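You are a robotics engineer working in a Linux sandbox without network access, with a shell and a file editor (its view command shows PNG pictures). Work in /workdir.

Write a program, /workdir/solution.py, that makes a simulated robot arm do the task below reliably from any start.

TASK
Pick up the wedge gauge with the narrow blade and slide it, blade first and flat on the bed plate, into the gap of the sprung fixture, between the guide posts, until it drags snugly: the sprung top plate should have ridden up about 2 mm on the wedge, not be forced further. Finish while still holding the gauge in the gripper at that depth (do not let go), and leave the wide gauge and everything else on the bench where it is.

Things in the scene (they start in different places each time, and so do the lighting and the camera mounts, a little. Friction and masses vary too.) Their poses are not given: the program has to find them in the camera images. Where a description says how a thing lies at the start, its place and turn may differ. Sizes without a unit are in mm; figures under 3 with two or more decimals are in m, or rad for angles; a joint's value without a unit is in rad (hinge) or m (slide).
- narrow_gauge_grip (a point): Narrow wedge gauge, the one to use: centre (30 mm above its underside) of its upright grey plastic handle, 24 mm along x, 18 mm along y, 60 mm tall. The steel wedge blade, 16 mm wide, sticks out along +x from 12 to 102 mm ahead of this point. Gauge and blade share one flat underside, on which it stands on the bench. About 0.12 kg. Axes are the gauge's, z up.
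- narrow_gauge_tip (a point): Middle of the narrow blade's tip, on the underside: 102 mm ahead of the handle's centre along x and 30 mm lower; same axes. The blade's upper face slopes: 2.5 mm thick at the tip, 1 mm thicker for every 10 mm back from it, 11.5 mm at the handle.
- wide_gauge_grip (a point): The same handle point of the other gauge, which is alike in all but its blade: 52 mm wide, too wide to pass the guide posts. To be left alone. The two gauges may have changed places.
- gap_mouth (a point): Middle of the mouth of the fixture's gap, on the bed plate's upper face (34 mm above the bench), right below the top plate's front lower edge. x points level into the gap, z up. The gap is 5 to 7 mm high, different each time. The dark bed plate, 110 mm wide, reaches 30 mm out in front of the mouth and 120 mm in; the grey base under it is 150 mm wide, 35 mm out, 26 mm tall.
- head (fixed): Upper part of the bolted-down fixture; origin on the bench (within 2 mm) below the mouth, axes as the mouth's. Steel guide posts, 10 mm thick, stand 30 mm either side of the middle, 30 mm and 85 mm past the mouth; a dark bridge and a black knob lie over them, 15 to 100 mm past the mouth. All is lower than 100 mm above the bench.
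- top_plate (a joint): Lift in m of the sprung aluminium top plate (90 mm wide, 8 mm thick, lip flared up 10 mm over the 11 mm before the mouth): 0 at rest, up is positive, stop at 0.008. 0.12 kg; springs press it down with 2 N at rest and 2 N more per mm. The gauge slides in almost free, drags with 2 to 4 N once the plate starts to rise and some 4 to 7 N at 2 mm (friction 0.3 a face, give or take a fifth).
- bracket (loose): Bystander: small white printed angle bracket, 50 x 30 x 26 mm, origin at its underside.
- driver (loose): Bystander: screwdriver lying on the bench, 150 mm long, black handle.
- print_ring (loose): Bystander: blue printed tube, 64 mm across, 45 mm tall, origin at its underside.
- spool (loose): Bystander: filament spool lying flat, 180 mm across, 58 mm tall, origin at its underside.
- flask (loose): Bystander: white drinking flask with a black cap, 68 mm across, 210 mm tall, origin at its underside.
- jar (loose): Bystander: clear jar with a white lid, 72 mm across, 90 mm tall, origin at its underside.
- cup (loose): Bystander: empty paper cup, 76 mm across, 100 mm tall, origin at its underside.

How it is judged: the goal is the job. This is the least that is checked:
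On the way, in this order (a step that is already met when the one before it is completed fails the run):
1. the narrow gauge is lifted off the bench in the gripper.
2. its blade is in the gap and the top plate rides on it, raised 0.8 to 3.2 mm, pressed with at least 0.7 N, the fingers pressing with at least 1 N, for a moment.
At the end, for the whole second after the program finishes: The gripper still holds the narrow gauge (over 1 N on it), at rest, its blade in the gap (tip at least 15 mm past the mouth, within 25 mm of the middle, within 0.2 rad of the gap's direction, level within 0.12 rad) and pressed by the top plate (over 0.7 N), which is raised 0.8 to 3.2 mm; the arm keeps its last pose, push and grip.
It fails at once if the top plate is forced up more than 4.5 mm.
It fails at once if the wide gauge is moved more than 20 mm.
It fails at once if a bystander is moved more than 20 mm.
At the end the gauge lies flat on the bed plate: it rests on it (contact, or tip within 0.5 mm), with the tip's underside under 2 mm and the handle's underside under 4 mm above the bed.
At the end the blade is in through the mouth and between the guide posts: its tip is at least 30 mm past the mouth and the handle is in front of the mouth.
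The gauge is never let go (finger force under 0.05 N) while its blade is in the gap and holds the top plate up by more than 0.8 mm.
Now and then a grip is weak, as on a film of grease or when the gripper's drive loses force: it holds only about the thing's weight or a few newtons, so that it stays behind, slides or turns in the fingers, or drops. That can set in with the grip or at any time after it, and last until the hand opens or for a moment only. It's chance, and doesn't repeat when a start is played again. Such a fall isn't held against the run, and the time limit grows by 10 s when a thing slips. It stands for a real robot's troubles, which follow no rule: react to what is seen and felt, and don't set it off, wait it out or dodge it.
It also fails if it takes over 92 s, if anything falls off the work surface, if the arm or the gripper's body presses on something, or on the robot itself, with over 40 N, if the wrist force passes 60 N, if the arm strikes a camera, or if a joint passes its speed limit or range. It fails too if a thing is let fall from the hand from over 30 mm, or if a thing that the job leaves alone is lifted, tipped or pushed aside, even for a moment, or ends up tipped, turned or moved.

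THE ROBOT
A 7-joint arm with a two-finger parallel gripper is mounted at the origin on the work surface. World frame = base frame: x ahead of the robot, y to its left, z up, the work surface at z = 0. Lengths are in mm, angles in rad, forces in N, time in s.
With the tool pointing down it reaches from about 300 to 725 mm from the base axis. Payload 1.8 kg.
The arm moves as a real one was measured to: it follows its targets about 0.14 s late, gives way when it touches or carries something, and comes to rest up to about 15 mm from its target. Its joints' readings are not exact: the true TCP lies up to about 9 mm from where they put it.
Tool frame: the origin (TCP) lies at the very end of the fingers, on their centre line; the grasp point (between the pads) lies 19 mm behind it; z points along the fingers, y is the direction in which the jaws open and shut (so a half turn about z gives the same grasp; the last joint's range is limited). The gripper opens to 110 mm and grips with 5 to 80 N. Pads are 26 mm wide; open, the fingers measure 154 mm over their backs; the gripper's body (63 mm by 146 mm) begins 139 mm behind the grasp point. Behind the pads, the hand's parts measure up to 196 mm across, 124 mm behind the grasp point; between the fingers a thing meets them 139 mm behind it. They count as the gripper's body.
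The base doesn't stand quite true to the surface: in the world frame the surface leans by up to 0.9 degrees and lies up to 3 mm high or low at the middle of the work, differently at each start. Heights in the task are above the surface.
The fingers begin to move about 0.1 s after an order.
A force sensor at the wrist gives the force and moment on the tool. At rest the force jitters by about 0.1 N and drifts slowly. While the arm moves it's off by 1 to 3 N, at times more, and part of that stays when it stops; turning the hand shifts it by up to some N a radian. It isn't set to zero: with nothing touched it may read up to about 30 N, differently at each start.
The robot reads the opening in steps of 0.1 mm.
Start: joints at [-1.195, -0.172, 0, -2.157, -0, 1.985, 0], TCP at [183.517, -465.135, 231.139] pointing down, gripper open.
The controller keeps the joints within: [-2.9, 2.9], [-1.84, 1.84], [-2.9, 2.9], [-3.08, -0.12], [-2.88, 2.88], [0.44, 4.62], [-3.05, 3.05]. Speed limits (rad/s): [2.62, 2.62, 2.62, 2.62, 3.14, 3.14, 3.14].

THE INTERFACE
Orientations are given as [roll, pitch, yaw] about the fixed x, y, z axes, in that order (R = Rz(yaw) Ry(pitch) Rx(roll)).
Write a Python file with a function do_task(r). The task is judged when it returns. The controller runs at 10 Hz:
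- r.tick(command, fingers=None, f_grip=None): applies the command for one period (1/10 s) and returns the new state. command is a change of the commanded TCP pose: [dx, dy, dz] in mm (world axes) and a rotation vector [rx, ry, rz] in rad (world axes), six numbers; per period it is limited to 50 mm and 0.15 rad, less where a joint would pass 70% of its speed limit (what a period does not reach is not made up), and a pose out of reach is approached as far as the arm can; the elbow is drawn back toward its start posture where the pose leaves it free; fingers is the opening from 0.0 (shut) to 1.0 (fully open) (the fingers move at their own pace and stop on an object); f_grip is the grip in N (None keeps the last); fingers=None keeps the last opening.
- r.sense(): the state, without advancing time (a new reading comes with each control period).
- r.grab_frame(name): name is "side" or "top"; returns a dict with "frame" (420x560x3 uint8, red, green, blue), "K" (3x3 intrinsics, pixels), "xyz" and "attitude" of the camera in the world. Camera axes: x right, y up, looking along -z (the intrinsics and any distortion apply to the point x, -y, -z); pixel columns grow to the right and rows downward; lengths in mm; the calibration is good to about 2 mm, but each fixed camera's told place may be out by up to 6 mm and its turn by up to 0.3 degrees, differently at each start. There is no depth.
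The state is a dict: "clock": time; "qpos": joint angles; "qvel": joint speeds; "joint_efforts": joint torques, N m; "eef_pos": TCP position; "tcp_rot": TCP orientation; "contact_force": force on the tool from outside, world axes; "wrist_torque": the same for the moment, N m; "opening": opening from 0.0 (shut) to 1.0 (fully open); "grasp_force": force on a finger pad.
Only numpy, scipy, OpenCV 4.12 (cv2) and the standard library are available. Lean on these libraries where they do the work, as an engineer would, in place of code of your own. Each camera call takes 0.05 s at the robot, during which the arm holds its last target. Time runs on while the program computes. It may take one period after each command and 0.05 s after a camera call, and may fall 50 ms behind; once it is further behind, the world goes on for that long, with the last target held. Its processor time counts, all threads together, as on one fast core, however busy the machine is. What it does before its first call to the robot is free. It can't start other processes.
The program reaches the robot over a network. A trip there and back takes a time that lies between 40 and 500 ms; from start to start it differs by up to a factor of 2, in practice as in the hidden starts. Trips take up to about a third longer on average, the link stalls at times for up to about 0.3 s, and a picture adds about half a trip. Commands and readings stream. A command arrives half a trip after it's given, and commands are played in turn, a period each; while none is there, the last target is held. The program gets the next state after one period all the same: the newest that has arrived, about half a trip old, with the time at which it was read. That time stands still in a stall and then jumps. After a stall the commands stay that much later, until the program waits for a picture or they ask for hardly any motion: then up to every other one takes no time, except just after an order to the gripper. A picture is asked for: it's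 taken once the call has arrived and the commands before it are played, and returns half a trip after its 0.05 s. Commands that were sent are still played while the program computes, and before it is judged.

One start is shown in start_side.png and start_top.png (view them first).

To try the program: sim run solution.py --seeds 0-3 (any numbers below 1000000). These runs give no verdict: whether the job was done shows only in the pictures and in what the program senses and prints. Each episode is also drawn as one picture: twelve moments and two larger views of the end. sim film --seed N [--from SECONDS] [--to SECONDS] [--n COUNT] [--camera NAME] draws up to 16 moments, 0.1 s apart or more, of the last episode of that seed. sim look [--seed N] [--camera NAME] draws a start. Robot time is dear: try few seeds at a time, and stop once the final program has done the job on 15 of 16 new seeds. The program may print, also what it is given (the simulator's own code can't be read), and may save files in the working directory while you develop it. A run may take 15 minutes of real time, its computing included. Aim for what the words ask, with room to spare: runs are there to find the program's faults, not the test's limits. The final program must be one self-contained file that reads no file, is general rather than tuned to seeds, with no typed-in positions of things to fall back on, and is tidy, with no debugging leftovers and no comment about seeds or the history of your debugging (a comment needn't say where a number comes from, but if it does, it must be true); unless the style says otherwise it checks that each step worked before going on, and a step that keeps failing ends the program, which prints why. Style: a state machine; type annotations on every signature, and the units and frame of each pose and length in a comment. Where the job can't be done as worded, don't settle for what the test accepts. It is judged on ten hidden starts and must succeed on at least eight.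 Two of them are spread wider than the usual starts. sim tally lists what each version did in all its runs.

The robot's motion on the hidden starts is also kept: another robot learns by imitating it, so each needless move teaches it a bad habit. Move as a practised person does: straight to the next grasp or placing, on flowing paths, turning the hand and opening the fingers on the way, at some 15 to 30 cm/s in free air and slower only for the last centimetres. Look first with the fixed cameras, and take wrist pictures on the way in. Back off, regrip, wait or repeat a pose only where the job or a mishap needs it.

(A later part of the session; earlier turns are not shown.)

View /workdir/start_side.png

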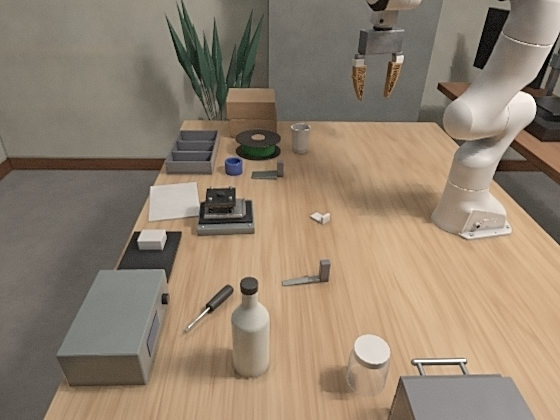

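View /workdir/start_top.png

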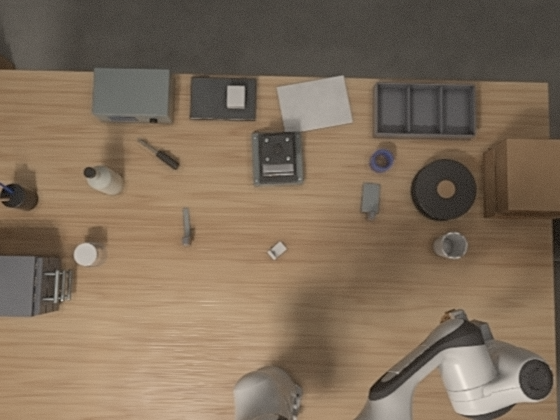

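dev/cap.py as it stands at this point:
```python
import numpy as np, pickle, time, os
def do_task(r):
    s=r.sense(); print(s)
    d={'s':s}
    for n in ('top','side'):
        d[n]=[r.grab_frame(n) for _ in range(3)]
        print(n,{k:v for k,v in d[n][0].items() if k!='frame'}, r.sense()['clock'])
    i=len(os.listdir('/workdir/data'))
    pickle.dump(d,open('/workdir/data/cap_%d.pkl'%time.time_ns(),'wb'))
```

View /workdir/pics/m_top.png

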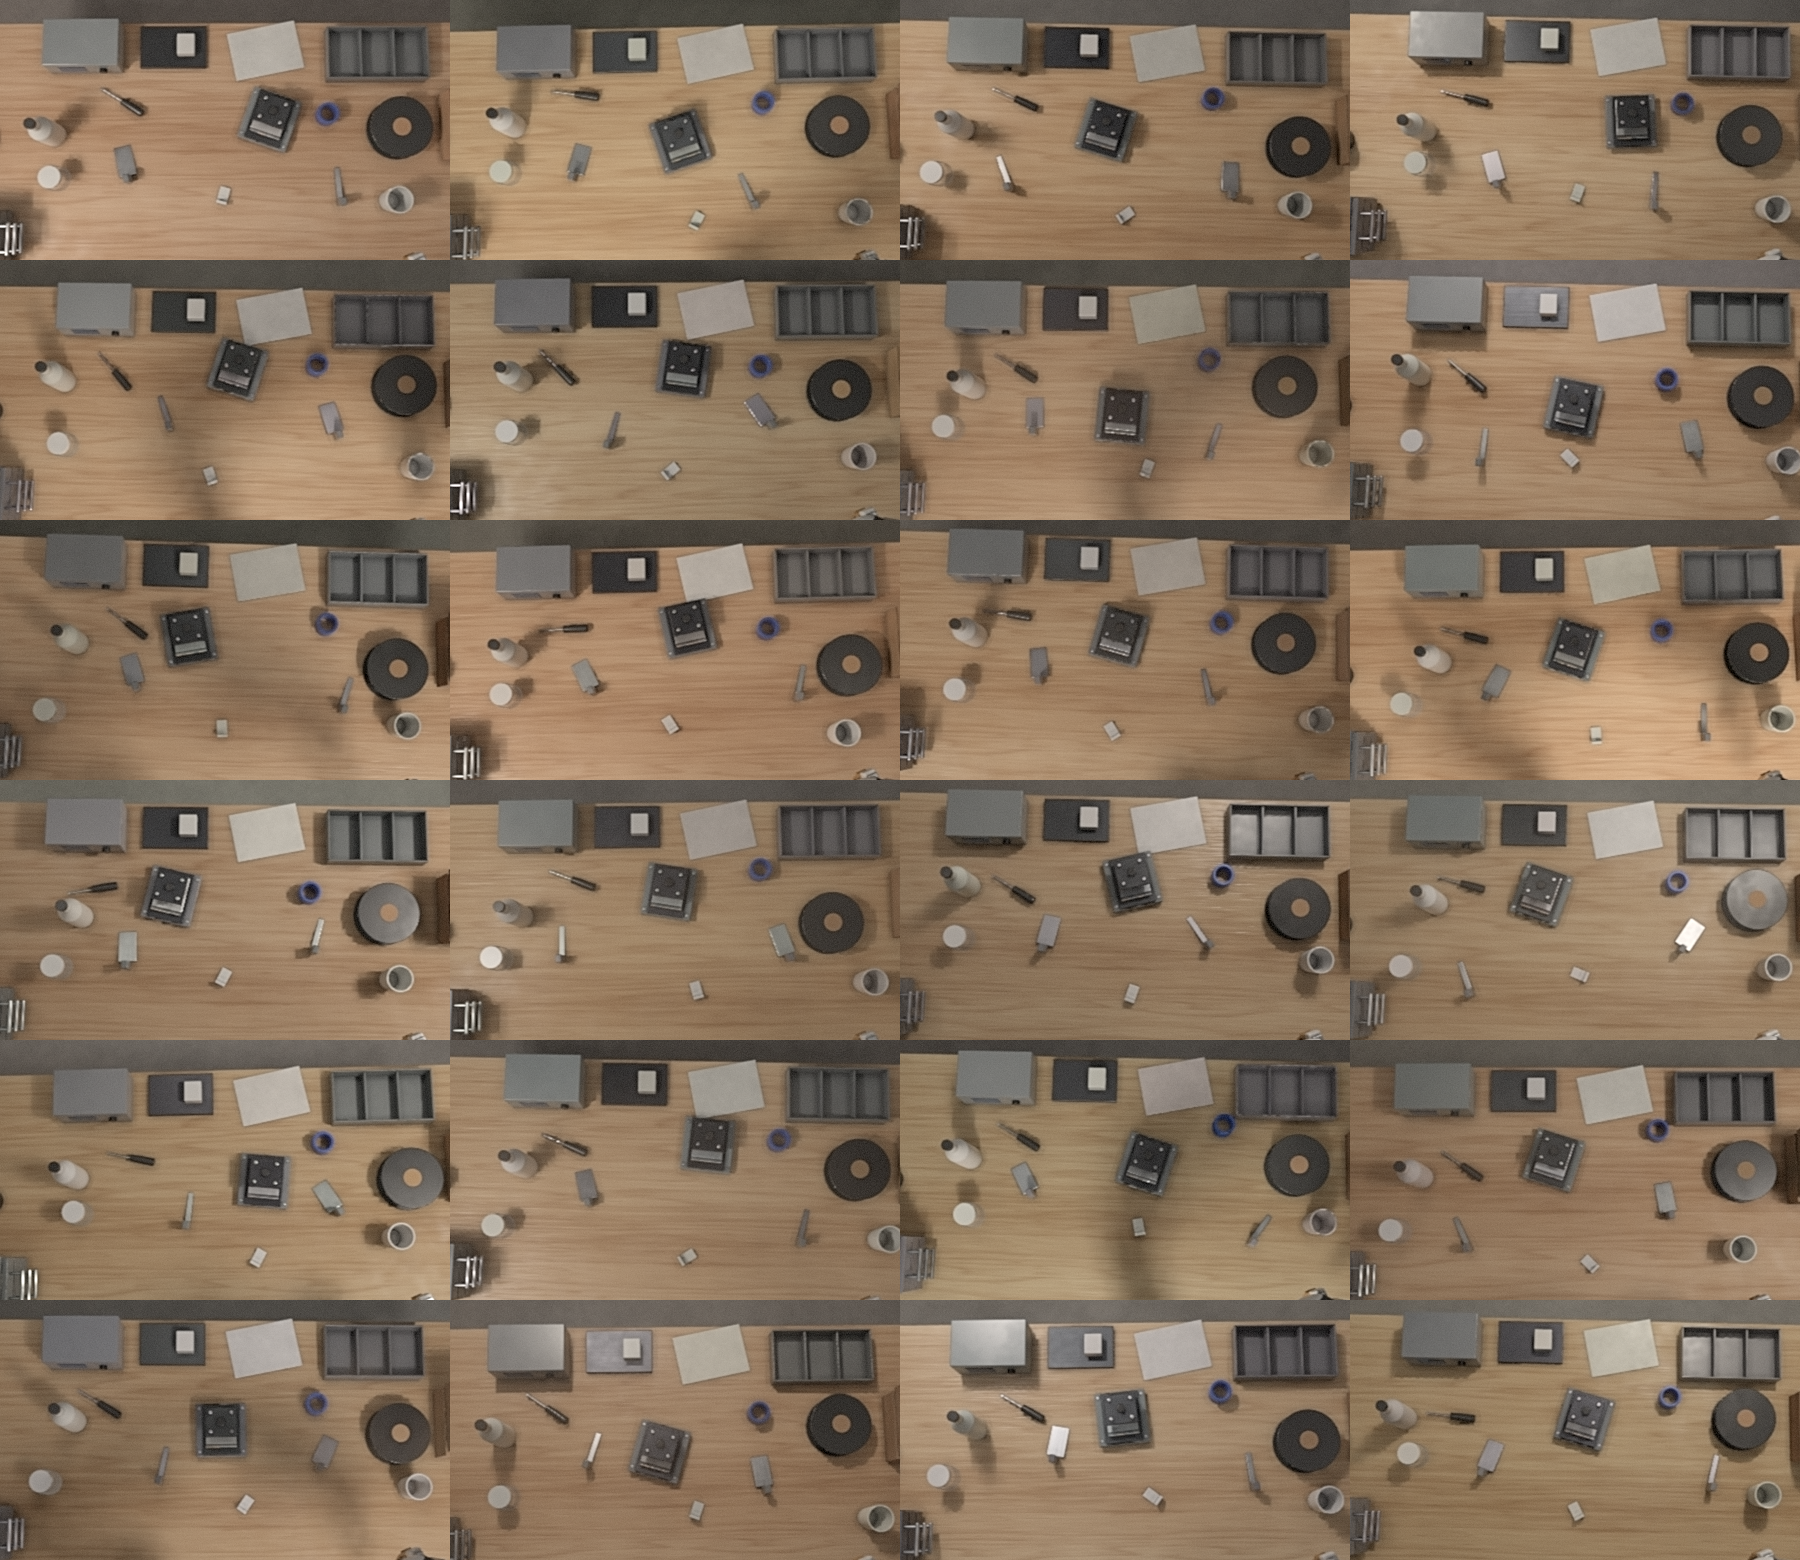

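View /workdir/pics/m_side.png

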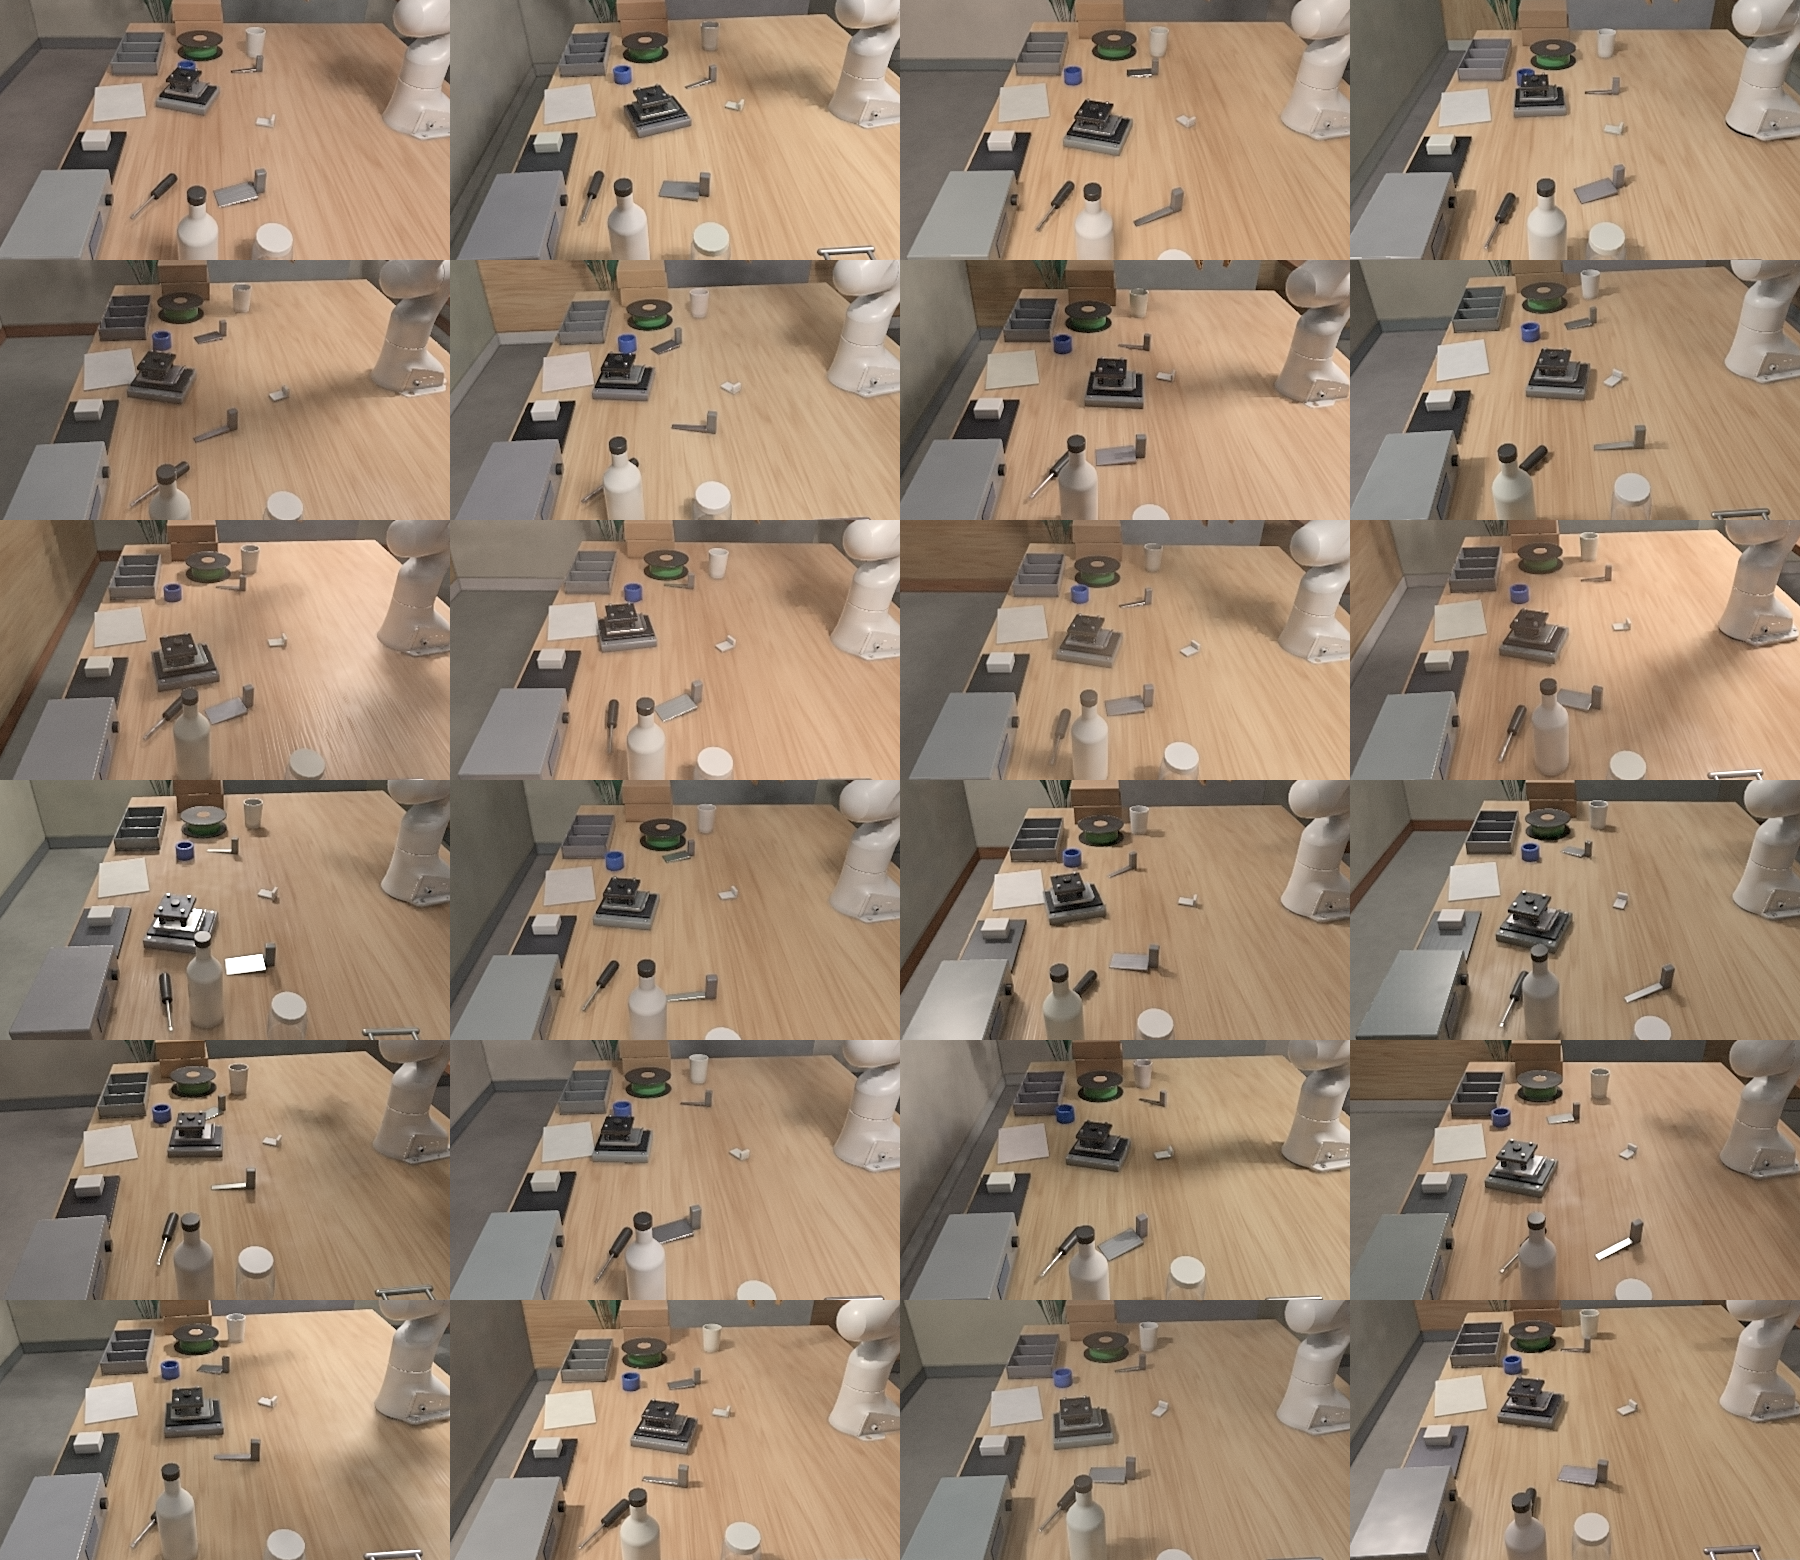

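```bash
cd /workdir; cat > dev/cap.py <<'E'
import numpy as np, pickle, time, os
def do_task(r):
    d={}
    for n in ('top','side'):
        d[n]=[r.grab_frame(n)]
    pickle.dump(d,open('/workdir/data/cap_%d.pkl'%time.time_ns(),'wb'))
E
sim run dev/cap.py --seeds 2-15 | grep -c ran
python - <<'E'
import pickle,glob,cv2,numpy as np,os
L=[cv2.imread(f'looks/top_{s}.png')[...,::-1].astype(float) for s in range(24)]
for f in glob.glob('data/cap*'):
    d=pickle.load(open(f,'rb'))
    e=[np.abs(l-d['top'][0]['frame']).mean() for l in L]; s=int(np.argmin(e))
    pickle.dump({n:d[n][0] for n in('top','side')},open(f'data/s{s}.pkl','wb'))
    print(s,round(min(e),1),d['top'][0]['xyz'].round(),d['side'][0]['xyz'].round())
rows=[]
for s,(u,v),(a,b) in [(2,(258,188),(258,238)),(7,(272,208),(268,235)),(12,(222,177),(238,255)),(6,(272,215),(275,232))]:
    d=pickle.load(open(f'data/s{s}.pkl','rb'))
    t=d['top']['frame'][v-40:v+40,u-40:u+40]; w=d['side']['frame'][b-40:b+40,a-45:a+45]
    rows.append(cv2.resize(np.hstack([t,w])[...,::-1],None,fx=6,fy=6,interpolation=cv2.INTER_CUBIC))
im=np.vstack([np.hstack(rows[:2]),np.hstack(rows[2:])])
cv2.imwrite('pics/a.png',(255*(im/255)**.7).astype('uint8'))
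E
```

View /workdir/pics/a.png

```text
14
3 2.9 [ 344.   -9. 1569.] [554. 989. 638.]
15 2.7 [ 346.  -17. 1570.] [577. 972. 675.]
14 3.0 [ 363.    6. 1564.] [570. 969. 648.]
5 3.0 [ 353.  -11. 1558.] [566. 971. 667.]
4 2.9 [ 358.  -12. 1576.] [605. 957. 664.]
11 2.7 [ 341.   -3. 1575.] [586. 969. 671.]
1 2.8 [ 3.62e+02 -1.00e+00  1.57e+03] [591. 983. 648.]
8 3.1 [ 383.    8. 1564.] [602. 971. 672.]
7 2.8 [ 329.  -31. 1552.] [560. 956. 669.]
10 3.0 [ 396.  -21. 1581.] [608. 983. 681.]
2 2.9 [ 350.   -2. 1572.] [578. 979. 681.]
13 2.9 [ 391.  -12. 1576.] [576. 972. 670.]
12 2.7 [ 347.   15. 1560.] [560. 992. 662.]
6 3.0 [ 397.  -21. 1565.] [591. 967. 653.]
0 2.7 [ 361.  -26. 1549.] [584. 963. 646.]
9 2.8 [ 369.    5. 1573.] [603. 988. 651.]
```

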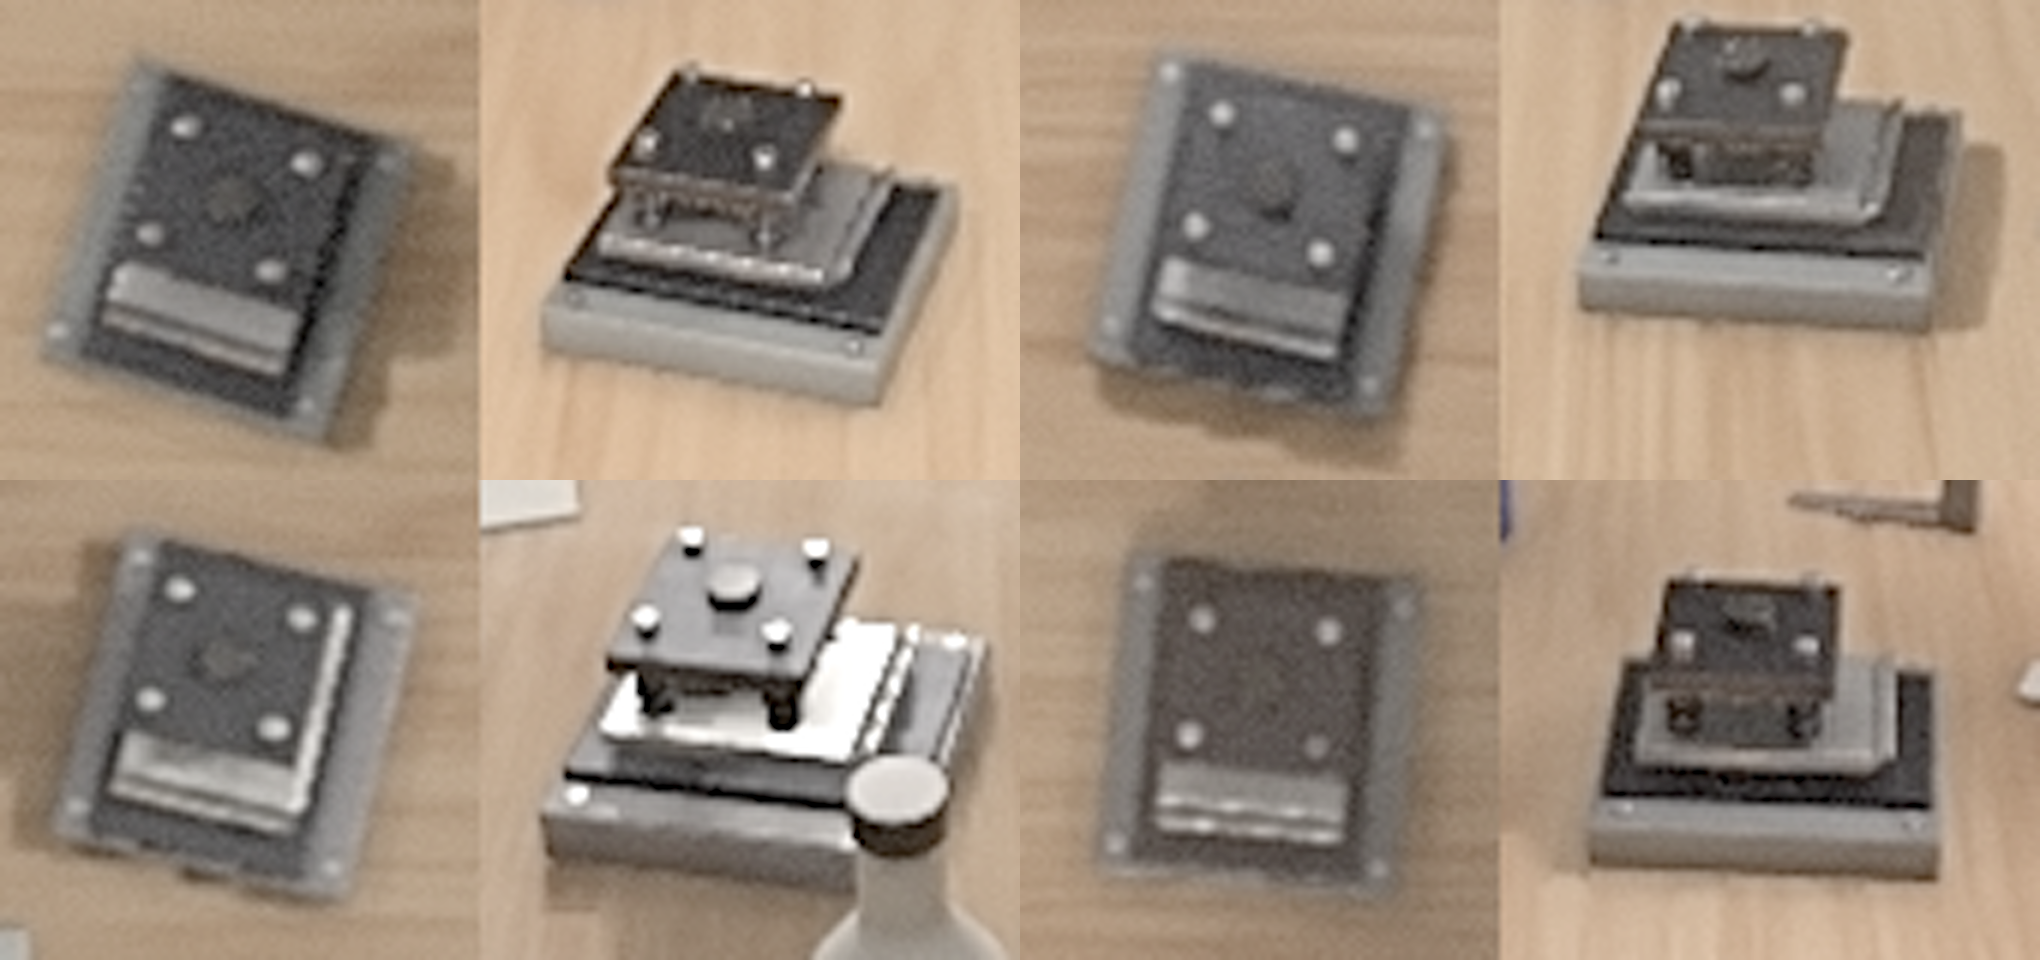

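```bash
cd /workdir; cat > dev/head.py <<'E'
"""Pick up the narrow wedge gauge and slide it into the sprung fixture until it drags snugly.

Units: mm, rad, N, s. Frames:
  world    the robot's base: x ahead, y left, z up.
  gauge    origin on the underside below the handle's centre, x along the blade, z up.
  fixture  origin on the bench below the mouth, x into the gap, z up.
A pose is [x, y, z, roll, pitch, yaw] in the world frame, R = Rz(yaw) Ry(pitch) Rx(roll).
"""
from __future__ import annotations

from collections.abc import Callable, Sequence
from dataclasses import dataclass
from enum import Enum, auto
from typing import Any

import cv2
import numpy as np
from scipy.spatial.transform import Rotation

cv2.setNumThreads(1)

Array = np.ndarray
Solid = list[Array]  # the faces of a convex body: corners in mm, anticlockwise seen from outside

X, Y, Z, ROLL, PITCH, YAW = range(6)

BLADE_ROOT, BLADE_TIP = 12.0, 102.0  # mm along the gauge's x
NARROW, WIDE = 16.0, 52.0            # blade widths, mm
BED_HEIGHT = 34.0                    # mm above the bench


class Failure(Exception):
    """A step did not work."""

E
cat > dev/vis.py <<'E'

# ---------------------------------------------------------------- shapes

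def rotation(pose: Array) -> Array:
    """Rotation matrix of a pose, object to world."""
    return Rotation.from_euler("xyz", pose[3:]).as_matrix()


def place(pose: Array, points: Any) -> Array:
    """Points in an object's frame (mm) to the world frame (mm)."""
    return np.asarray(points, float) @ rotation(pose).T + pose[:3]


def local(pose: Array, points: Any) -> Array:
    """Points in the world frame (mm) to an object's frame (mm)."""
    return (np.asarray(points, float) - pose[:3]) @ rotation(pose)


def prism(outline: Sequence[tuple[float, float]], half_width: float, y: float = 0.0) -> Solid:
    """An anticlockwise (x, z) outline drawn out to both sides of y; mm, object frame."""
    right = np.array([(x, y - half_width, z) for x, z in outline])
    left = right + [0.0, 2 * half_width, 0.0]
    rim = [np.array([right[i], right[i - 1], left[i - 1], left[i]]) for i in range(len(outline))]
    return [right, left[::-1], *rim]


def box(x0: float, x1: float, half_width: float, z0: float, z1: float, y: float = 0.0) -> Solid:
    """An upright box; mm, object frame."""
    return prism([(x0, z0), (x1, z0), (x1, z1), (x0, z1)], half_width, y)


def gauge_shape(width: float) -> list[Solid]:
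    """Blade (width in mm) and handle, gauge frame."""
    blade = prism([(BLADE_ROOT, 0), (BLADE_TIP, 0), (BLADE_TIP, 2.5), (BLADE_ROOT, 11.5)], width / 2)
    return [blade, box(-12, 12, 9, 0, 60)]


def fixture_shape(p: Array = np.array([125., 105, 45, 80, 88, 95, 6, 4.2])) -> list[Solid]:
    """Base, bed, top plate, lip, bridge and post heads, bottom up; mm, fixture frame."""
    g = 34 + p[6]
    return [box(-35, p[0], 75, 0, 26), box(-30, 120, 55, 26, BED_HEIGHT), box(0, p[1], 45, g, g + 8),
            prism([(-11, g + 10), (0, g), (0, g + 8), (-8, g + 13)], 45), box(15, 100, p[2], p[3], p[4]),
            *(box(x - p[7], x + p[7], p[7], p[4], p[5], y) for x in (30, 85) for y in (-30, 30))]


# ---------------------------------------------------------------- vision

class View:
    """One picture and the camera that took it."""

    def __init__(self, shot: dict[str, Any]) -> None:
        self.rgb = shot["frame"].astype(np.float32)
        self.intrinsics = np.asarray(shot["K"], float)  # pixels
        self.centre = np.asarray(shot["xyz"], float)    # mm, world
        self.axes = Rotation.from_euler("xyz", shot["attitude"]).as_matrix() * [1, -1, -1]

    def project(self, points: Array) -> Array:
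        """World points (mm) to pixels (column, row)."""
        rays = (points - self.centre) @ self.axes @ self.intrinsics.T
        return rays[..., :2] / rays[..., 2:]

    def plan(self, height: float) -> Array:
        """The picture as a map of the level plane at a world height (mm): rows along x, columns along y."""
        x, y = np.meshgrid(*(np.arange(lo, hi, MAP_STEP) for lo, hi in MAP_BOUNDS), indexing="ij")
        pixels = self.project(np.dstack([x, y, np.full_like(x, height)])).astype(np.float32)
        return cv2.remap(self.rgb, pixels, None, cv2.INTER_LINEAR, borderMode=cv2.BORDER_REPLICATE)


MAP_BOUNDS = ((150.0, 900.0), (-600.0, 600.0))  # world x and y, mm: all that the arm can reach ahead
MAP_STEP = 3.0                                  # mm per map cell


def greyness(rgb: Array) -> Array:
    """0 on the bench's wood, lit or shaded, rising to about 1 on anything colourless."""
    smooth = cv2.GaussianBlur(rgb, (0, 0), 0.7)
    warmth = (smooth[..., 0] - smooth[..., 2]) / (smooth.sum(axis=2) + 15)
    return np.clip((1 - warmth / np.median(warmth) - 0.15) / 0.55, 0, 1)


def search(image: Array, pattern: Callable[[Array, Array], Array], reach: float,
           yaws: Array) -> tuple[Array, Array]:
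    """Correlate a map with a turned pattern(x, y) of radius reach (mm); best score and yaw per cell."""
    cells = np.arange(-round(reach / MAP_STEP), round(reach / MAP_STEP) + 1) * MAP_STEP
    dx, dy = np.meshgrid(cells, cells, indexing="ij")
    scores = []
    for yaw in yaws:
        c, s = np.cos(yaw), np.sin(yaw)
        kernel = pattern(c * dx + s * dy, c * dy - s * dx).astype(np.float32)
        scores.append(cv2.filter2D(image, -1, kernel))
    stack = np.array(scores)
    return stack.max(axis=0), yaws[stack.argmax(axis=0)]


def patch(x: Array, y: Array, x0: float, x1: float, half_width: float) -> Array:
    """A soft-edged rectangle on map cells at x, y (mm, object frame)."""
    inset = np.minimum(np.minimum(x - x0, x1 - x), half_width - np.abs(y))
    return np.clip(inset / MAP_STEP + 0.5, 0, 1)


def contrast(inside: Array, outside: Array) -> Array:
    """A kernel that gives the mean over one region less the mean over another."""
    return inside / inside.sum() - outside / outside.sum()


def best_pose(score: Array, yaw: Array) -> tuple[Array, float]:
    """The pose on the bench at the best map cell, and its score."""
    cell = np.unravel_index(score.argmax(), score.shape)
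    x, y = np.array(MAP_BOUNDS)[:, 0] + np.array(cell) * MAP_STEP
    return np.array([x, y, 0, 0, 0, yaw[cell]]), float(score[cell])


def spot_fixture(top: View) -> tuple[Array, float]:
    """Rough pose of the fixture: a grey slab with a dark bed and a bright plate edge on it."""
    def slab(x: Array, y: Array) -> Array:
        base = patch(x, y, -35, 125, 75)
        return contrast(base, patch(x, y, -55, 145, 95) - base)

    def markings(x: Array, y: Array) -> Array:
        bright = patch(x, y, -8, 20, 42) + patch(x, y, -30, 120, 73) - patch(x, y, -30, 120, 60)
        return contrast(bright, patch(x, y, 35, 115, 48) + patch(x, y, -28, -14, 50))

    rgb = top.plan(30.0)
    grey, shade = greyness(rgb), np.log(rgb.mean(axis=2) + 10)
    yaws = np.arange(-1.2, 1.21, 0.1)
    outline, yaw = search(grey, slab, 175, yaws)
    inner, _ = search(shade, markings, 145, yaws)
    return best_pose(outline + np.clip(inner, -0.4, 0.4), yaw)


def spot_gauge(top: View, yaws: Array) -> tuple[Array, float]:
    """Rough pose of the narrow gauge: an evenly grey strip of its length with wood all round."""
    def strip(x: Array, y: Array) -> Array:
        return contrast(patch(x, y, -12, BLADE_TIP, 7),
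                        patch(x, y, -38, BLADE_TIP + 20, 27) - patch(x, y, -24, BLADE_TIP + 5, 14))

    return best_pose(*search(greyness(top.plan(8.0)), strip, 127, yaws))


class Sketch:
    """Compares a drawing of a shape with a picture; each face takes the colour that suits it best."""

    FINE = 4     # subpixels to a pixel's side
    BLUR = 0.7   # pixels
    MARGIN = 7   # pixels of background round the shape

    def __init__(self, view: View, shape: list[Solid], pose: Array, before: View | None = None,
                 cover: Array | None = None) -> None:
        """before: the same view without the thing; cover: points (mm, world) of what hides a part of it."""
        self.view = view
        self.faces = self.visible_faces(shape, local(pose, view.centre))
        self.corners = np.vstack(self.faces)
        self.splits = np.cumsum([len(face) for face in self.faces])[:-1]
        pixels = view.project(place(pose, self.corners))
        size = view.rgb.shape[1::-1]
        self.low = np.clip(pixels.min(axis=0) - self.MARGIN, 0, size).astype(int)
        self.size = np.clip(pixels.max(axis=0) + self.MARGIN + 1, 0, size).astype(int) - self.low
        if self.size.min() < self.MARGIN:
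            raise Failure("the thing is outside the picture")
        window = np.s_[self.low[1]:self.low[1] + self.size[1], self.low[0]:self.low[0] + self.size[0]]
        body = (self.coverage(pose)[..., 0] < 0.5).astype(np.uint8)
        self.used = cv2.dilate(body, np.ones((2 * self.MARGIN - 3,) * 2, np.uint8)) > 0
        if cover is not None:
            hull = cv2.convexHull(np.round(view.project(cover) - self.low).astype(np.int32))
            self.used &= cv2.fillConvexPoly(np.zeros_like(body), hull, 1) == 0
        rgb = cv2.GaussianBlur(view.rgb[window], (0, 0), 0.5)
        wood = np.median(view.rgb[view.rgb.shape[0] // 3::4, ::4].reshape(-1, 3)[:, None], axis=0)[0]
        wood = np.median(rgb[self.used & (body == 0)], axis=0)
        # Channels: brightness, and the want of the wood's colour, which shadows leave alone.
        tint = (wood[0] - wood[2]) / wood.sum()
        channels = np.array([[1 / 3, 1 / 3, 1 / 3], np.array([-1, 0, 1]) + tint]).T * [1 / 9, 1 / 4]
        self.seen = rgb[self.used] @ channels
        rows, columns = np.nonzero(self.used)
        self.ground = np.column_stack([np.ones(len(rows)), rows / self.size[1], columns / self.size[0]])
        if before is not None:
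            earlier = cv2.GaussianBlur(before.rgb[window], (0, 0), 0.5)[self.used] @ channels
            self.ground = np.hstack([earlier, earlier * self.ground[:, 1:2], earlier * self.ground[:, 2:3],
                                     self.ground]) 
        self.weights = np.ones_like(self.seen)
        self.colours = np.zeros((self.ground.shape[1] + len(self.faces), 2))

    @staticmethod
    def visible_faces(shape: list[Solid], eye: Array) -> list[Array]:
        """Faces turned to the eye (mm, object frame), in the order in which to paint them."""
        if len(shape) == 2 and eye[X] > BLADE_ROOT:
            shape = shape[::-1]
        return [f for solid in shape for f in solid if np.cross(f[1] - f[0], f[2] - f[1]) @ (eye - f[0]) > 0]

    def coverage(self, pose: Array) -> Array:
        """Share of each pixel that shows the background (layer 0) and each face."""
        width, height = self.size
        fine = (self.view.project(place(pose, self.corners)) - self.low + 0.5) * self.FINE - 0.5
        labels = np.zeros((height * self.FINE, width * self.FINE), np.uint8)
        for label, outline in enumerate(np.split(np.round(fine * 16).astype(np.int32), self.splits), 1):
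            cv2.fillConvexPoly(labels, outline, label, cv2.LINE_8, 4)
        layers = [cv2.resize(cv2.compare(labels, label, cv2.CMP_EQ), (width, height), interpolation=cv2.INTER_AREA)
                  for label in range(len(self.faces) + 1)]
        return cv2.GaussianBlur(cv2.merge(layers).astype(np.float32) / 255, (5, 5), self.BLUR)

    def basis(self, pose: Array) -> Array:
        """One column for each unknown colour, one row for each pixel in use."""
        shares = self.coverage(pose)[self.used]
        return np.hstack([shares[:, :1] * self.ground, shares[:, 1:]])

    def linearise(self, pose: Array, free: Sequence[int]) -> tuple[Array, Array, float]:
        """Fit the colours; return the weighted slope over the free pose entries, the residual and the cost."""
        basis = self.basis(pose)
        steps = np.diag([1.0, 1.0, 1.0, 0.015, 0.015, 0.015])[list(free)]  # mm and rad
        changes = np.array([(self.basis(pose + h) - self.basis(pose - h)) / (2 * h.sum()) for h in steps])
        slopes, residuals, cost = [], [], 0.0
        for seen, weight in zip(self.seen.T, self.weights.T):
            for _ in range(2):
                weighted = basis * weight[:, None]
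                solver = np.linalg.solve(basis.T @ weighted + 1e-3 * np.eye(basis.shape[1]), weighted.T)
                colours = solver @ seen
                error = seen - basis @ colours
                weight[:] = 1 / (1 + error ** 2)
            slope = (changes @ colours).T
            slopes.append((slope - basis @ (solver @ slope)) * np.sqrt(weight)[:, None])
            residuals.append(error * np.sqrt(weight))
            cost += np.log1p(error ** 2).mean()
        return np.vstack(slopes), np.concatenate(residuals), cost


def refine(view: View, shape: list[Solid], pose: Array, free: Sequence[int], before: View | None = None,
           cover: Array | None = None, rounds: int = 10) -> tuple[Array, float]:
    """Gauss-Newton on the free entries of a pose; returns the pose and the misfit per pixel."""
    pose = pose.copy()
    limit = np.array([3.0, 3.0, 3.0, 0.05, 0.05, 0.05])[list(free)]  # mm and rad per round
    for count in range(rounds):
        if count % 3 == 0:
            sketch = Sketch(view, shape, pose, before, cover)
        slope, residual, cost = sketch.linearise(pose, free)
        step = 1.5 * np.linalg.solve(slope.T @ slope + np.diag(limit ** -2), slope.T @ residual)
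        size = np.abs(step / limit).max()
        pose[list(free)] += step / max(size, 1.0)
        if size < 0.03:
            break
    return pose, cost
E
cat > dev/tv.py <<'E'
import pickle,time,sys
exec(open('dev/head.py').read()+open('dev/vis.py').read())
np.set_printoptions(precision=3,suppress=True,linewidth=200)
def draw(v,shape,pose,half=40,k=5):
    c=v.project(place(pose,[45,0,25])).round().astype(int)
    im=cv2.getRectSubPix(v.rgb.astype('uint8'),(2*half+1,2*half+1),tuple(map(float,c)))[...,::-1]
    im=cv2.resize(im,None,fx=k,fy=k,interpolation=cv2.INTER_CUBIC)
    for f in Sketch.visible_faces(shape,local(pose,v.centre)):
        p=(v.project(place(pose,f))-c+half+.5)*k-.5
        cv2.polylines(im,[np.round(p*16).astype(np.int32)],True,(0,255,0),1,cv2.LINE_AA,4)
    return im
if __name__=='__main__':
  ims=[];out={}
  for s in range(16):
    d=pickle.load(open(f'data/s{s}.pkl','rb')); t,w=View(d['top']),View(d['side'])
    t0=time.process_time()
    f,fs=spot_fixture(t); g,gs=spot_gauge(t,np.arange(-1.4,1.41,.08)); t1=time.process_time()
    F=fixture_shape();G=gauge_shape(16)
    ft,c1=refine(t,F,f,[X,Y,YAW]); fw,c2=refine(w,F,ft,[X,Y,YAW],rounds=16)
    gt,c3=refine(t,G,g,[X,Y,YAW]); gw,c4=refine(w,G,gt+fw-ft,[X,Y,YAW])
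    i=[0,1,5];out[s]=(ft,fw,gt,gw)
    print(s,np.array([fs,gs]),ft[i],(f-ft)[i],(fw-ft)[i],'|',gt[i],(gw-gt)[i],np.array([c1,c2,c3,c4]),round(t1-t0,2),round(time.process_time()-t1,2))
    ims.append(np.hstack([draw(t,F,ft),draw(w,F,fw),draw(t,G,gt),draw(w,G,gw)]))
  cv2.imwrite('pics/a.png',np.vstack(ims[:4])); pickle.dump(out,open('data/fit.pkl','wb'))
E
OPENBLAS_NUM_THREADS=1 python dev/tv.py
```

View /workdir/pics/a.png

```text
0 [1.308 0.817] [ 606.371 -112.683   -0.349] [-3.371 -1.317  0.049] [-7.371  4.003  0.008] | [ 401.222 -331.026    0.048] [-2.236 -2.02   0.138] [1.297 2.025 1.202 1.916] 0.4 0.86
1 [1.25  0.824] [537.566  -8.059   0.315] [-0.566  2.059 -0.015] [ 4.474 -1.449  0.007] | [ 386.279 -208.421    0.371] [ 4.459 -9.543  0.075] [1.391 2.236 1.157 1.491] 0.38 0.93
2 [1.298 0.848] [578.582  77.499  -0.289] [-2.582  0.501 -0.011] [-0.395  6.831 -0.002] | [442.754 348.083   0.411] [ 0.944  4.632 -0.031] [1.334 1.83  1.159 1.3  ] 0.39 0.73
3 [1.282 0.736] [ 581.197 -138.006    0.063] [0.803 0.006 0.037] [-0.666  0.623 -0.016] | [ 375.226 -205.413   -0.064] [0.285 2.724 0.03 ] [1.362 2.398 1.183 1.164] 0.38 0.4
4 [1.252 0.667] [641.633   1.226  -0.298] [-2.633 -1.226 -0.002] [4.529 7.596 0.008] | [503.878 189.365   0.361] [ 6.156  3.968 -0.009] [1.232 1.752 0.66  0.818] 0.39 0.81
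5 [1.293 0.731] [626.264 -11.819  -0.157] [-5.264  2.819 -0.043] [1.241 1.882 0.006] | [445.357 207.363  -0.268] [ 0.636 -0.789 -0.013] [1.166 2.064 0.997 1.163] 0.4 0.52
6 [1.137 0.616] [498.238  14.061  -0.087] [-3.238  0.939 -0.013] [ 0.595  0.55  -0.   ] | [502.167 277.92    0.057] [-4.616 -3.665  0.092] [0.815 1.811 2.196 2.519] 0.38 0.36
7 [1.318 0.819] [518.307  41.89   -0.192] [ 0.693  0.11  -0.008] [ 0.842 -0.23  -0.012] | [390.165 300.158  -0.037] [ 1.785 -0.218 -0.025] [1.375 2.018 1.011 1.01 ] 0.36 0.38
8 [1.303 0.77 ] [606.698 100.304   0.201] [-3.698 -1.304 -0.001] [-1.721 -4.106  0.012] | [ 443.804 -349.717   -0.327] [-6.005 -5.97  -0.109] [0.922 1.494 1.087 1.986] 0.37 0.88
9 [1.179 0.698] [648.385 -36.402   0.195] [-3.385  0.402  0.005] [2.165 2.155 0.027] | [ 473.839 -350.609   -0.282] [ 0.858 14.372 -0.107] [1.528 3.148 1.064 2.   ] 0.39 0.68
10 [1.272 0.722] [592.338  35.052  -0.254] [-4.338 -2.052  0.054] [0.18  8.225 0.014] | [ 442.76  -253.035    0.192] [1.867 1.314 0.076] [1.155 1.434 1.1   1.094] 0.42 0.8
11 [1.303 0.646] [570.914  44.997  -0.326] [-3.914  0.003  0.026] [12.341  3.561 -0.019] | [473.117 292.102  -0.353] [11.821  3.083 -0.01 ] [1.23  1.674 2.204 1.834] 0.4 1.04
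12 [1.31  0.852] [613.231 182.176  -0.227] [-1.231 -2.176  0.027] [ 1.473 -3.712  0.003] | [ 493.541 -252.299   -0.302] [  3.086 -10.583  -0.007] [1.424 3.314 1.246 1.181] 0.42 0.77
13 [1.264 0.83 ] [627.42   42.661  -0.171] [-0.42  -0.661 -0.029] [-7.117  6.125  0.019] | [469.184 359.267   0.023] [-6.2    2.671  0.159] [1.123 1.692 1.027 2.472] 0.4 1.04
14 [1.01  0.901] [636.088 -20.08    0.261] [-0.088 -0.92   0.039] [ 2.777  4.946 -0.018] | [ 493.904 -237.469    0.599] [ 7.61  -5.689 -0.006] [1.668 2.358 0.939 1.083] 0.44 1.11
15 [1.061 0.765] [606.183 148.498  -0.321] [-0.183 -1.498  0.021] [-2.092  3.33   0.004] | [346.773 337.961   0.398] [ 0.453  2.475 -0.011] [1.303 2.594 0.952 1.304] 0.42 0.65
```

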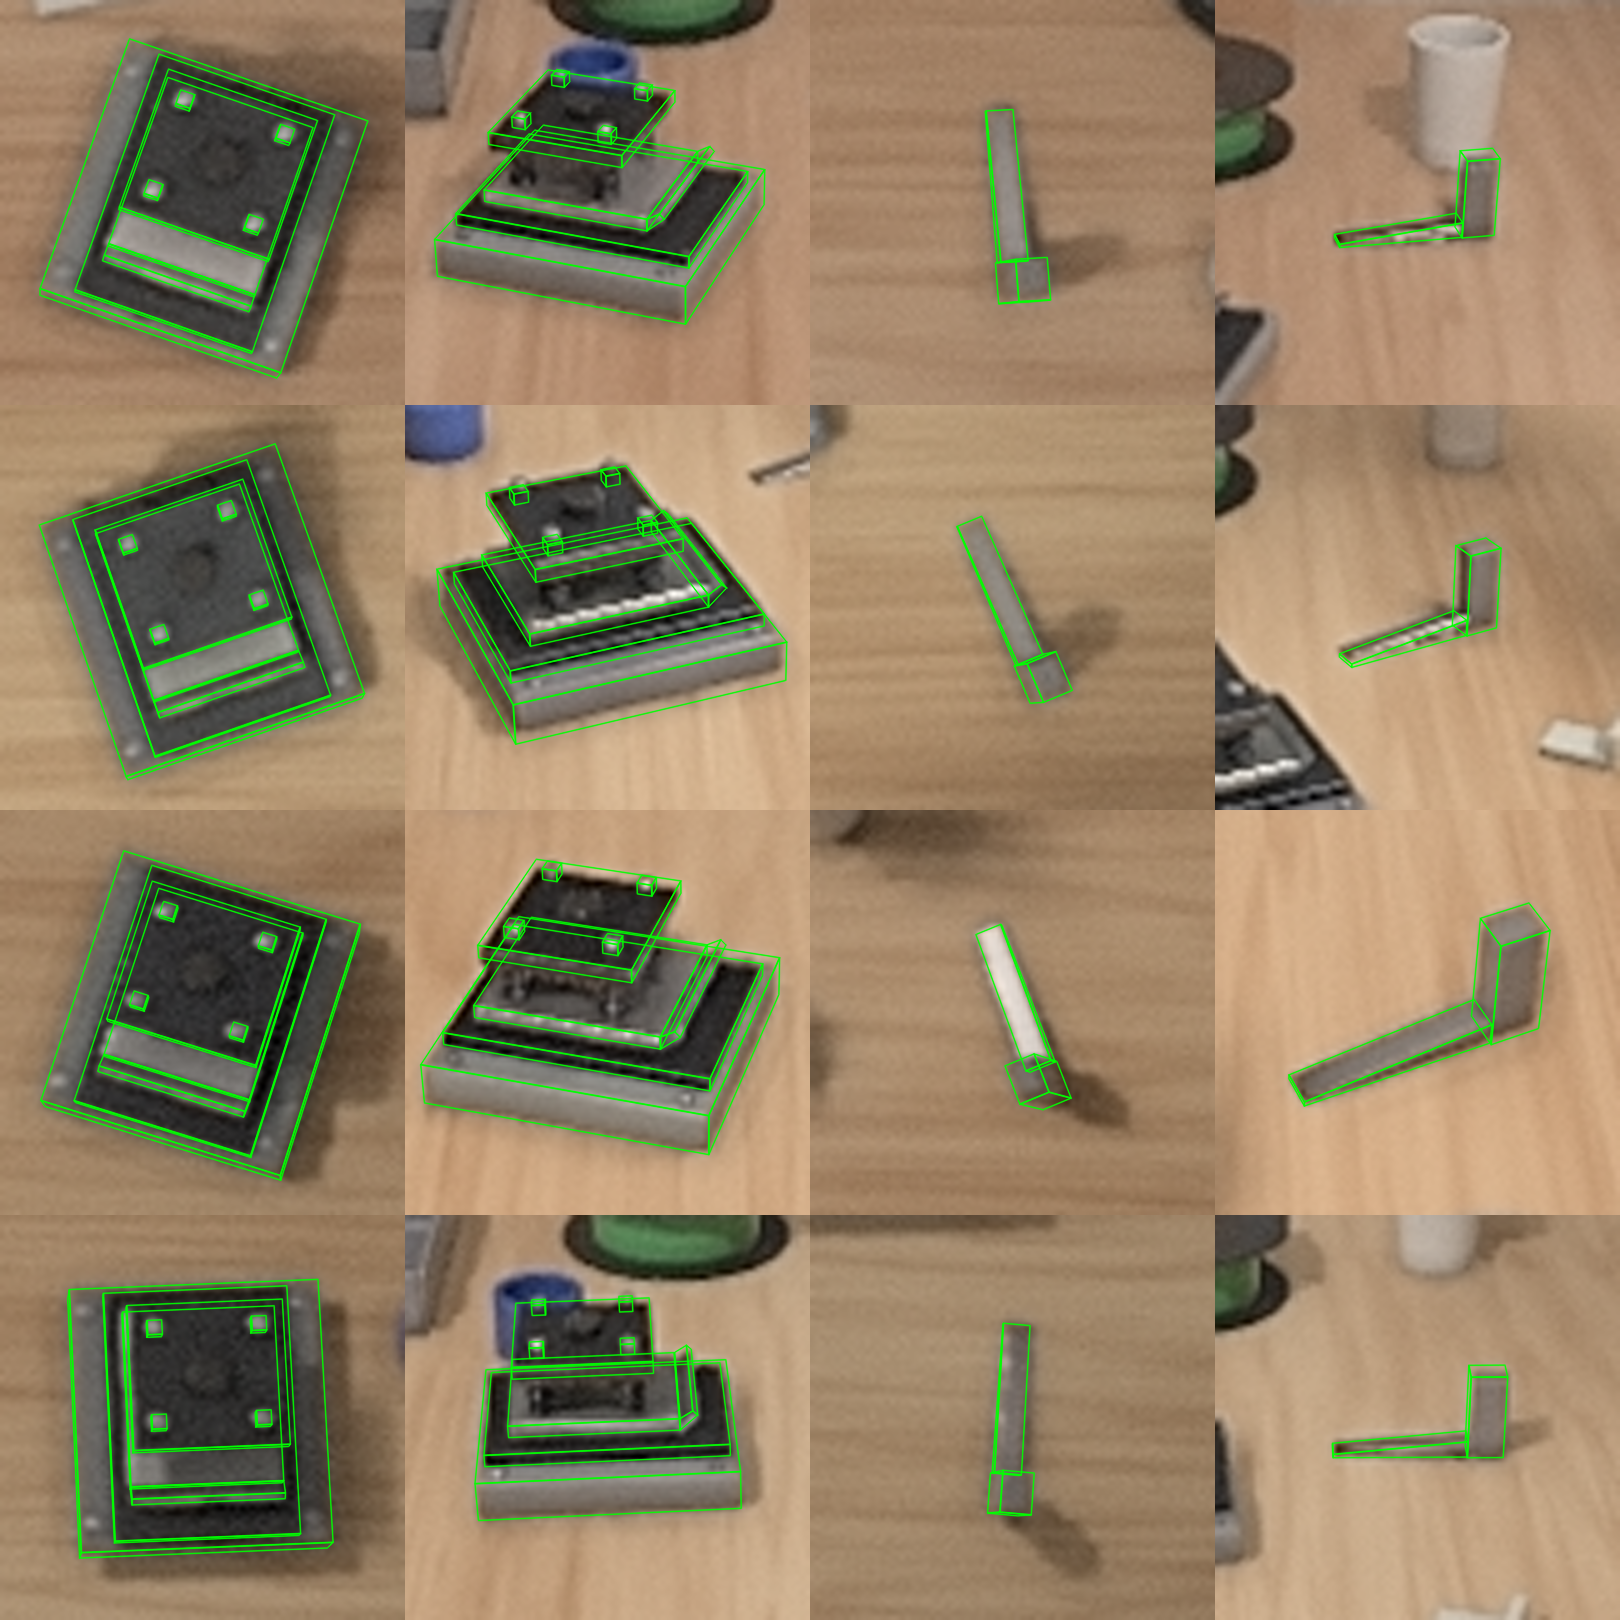

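```bash
cd /workdir; cat > dev/t2.py <<'E'
import sys; sys.path.insert(0,'dev')
from tv import *
ims=[]
for s in (6,11,4,9,3,14):
    d=pickle.load(open(f'data/s{s}.pkl','rb')); t=View(d['top'])
    p=t.plan(8.); g=greyness(p)
    ims.append(np.hstack([p[...,::-1],np.dstack([g*255]*3)])[::-1].astype('uint8'))
cv2.imwrite('pics/a.png',np.vstack([np.hstack(ims[i:i+2]) for i in (0,2,4)]))
E
python dev/t2.py
```

View /workdir/pics/a.png

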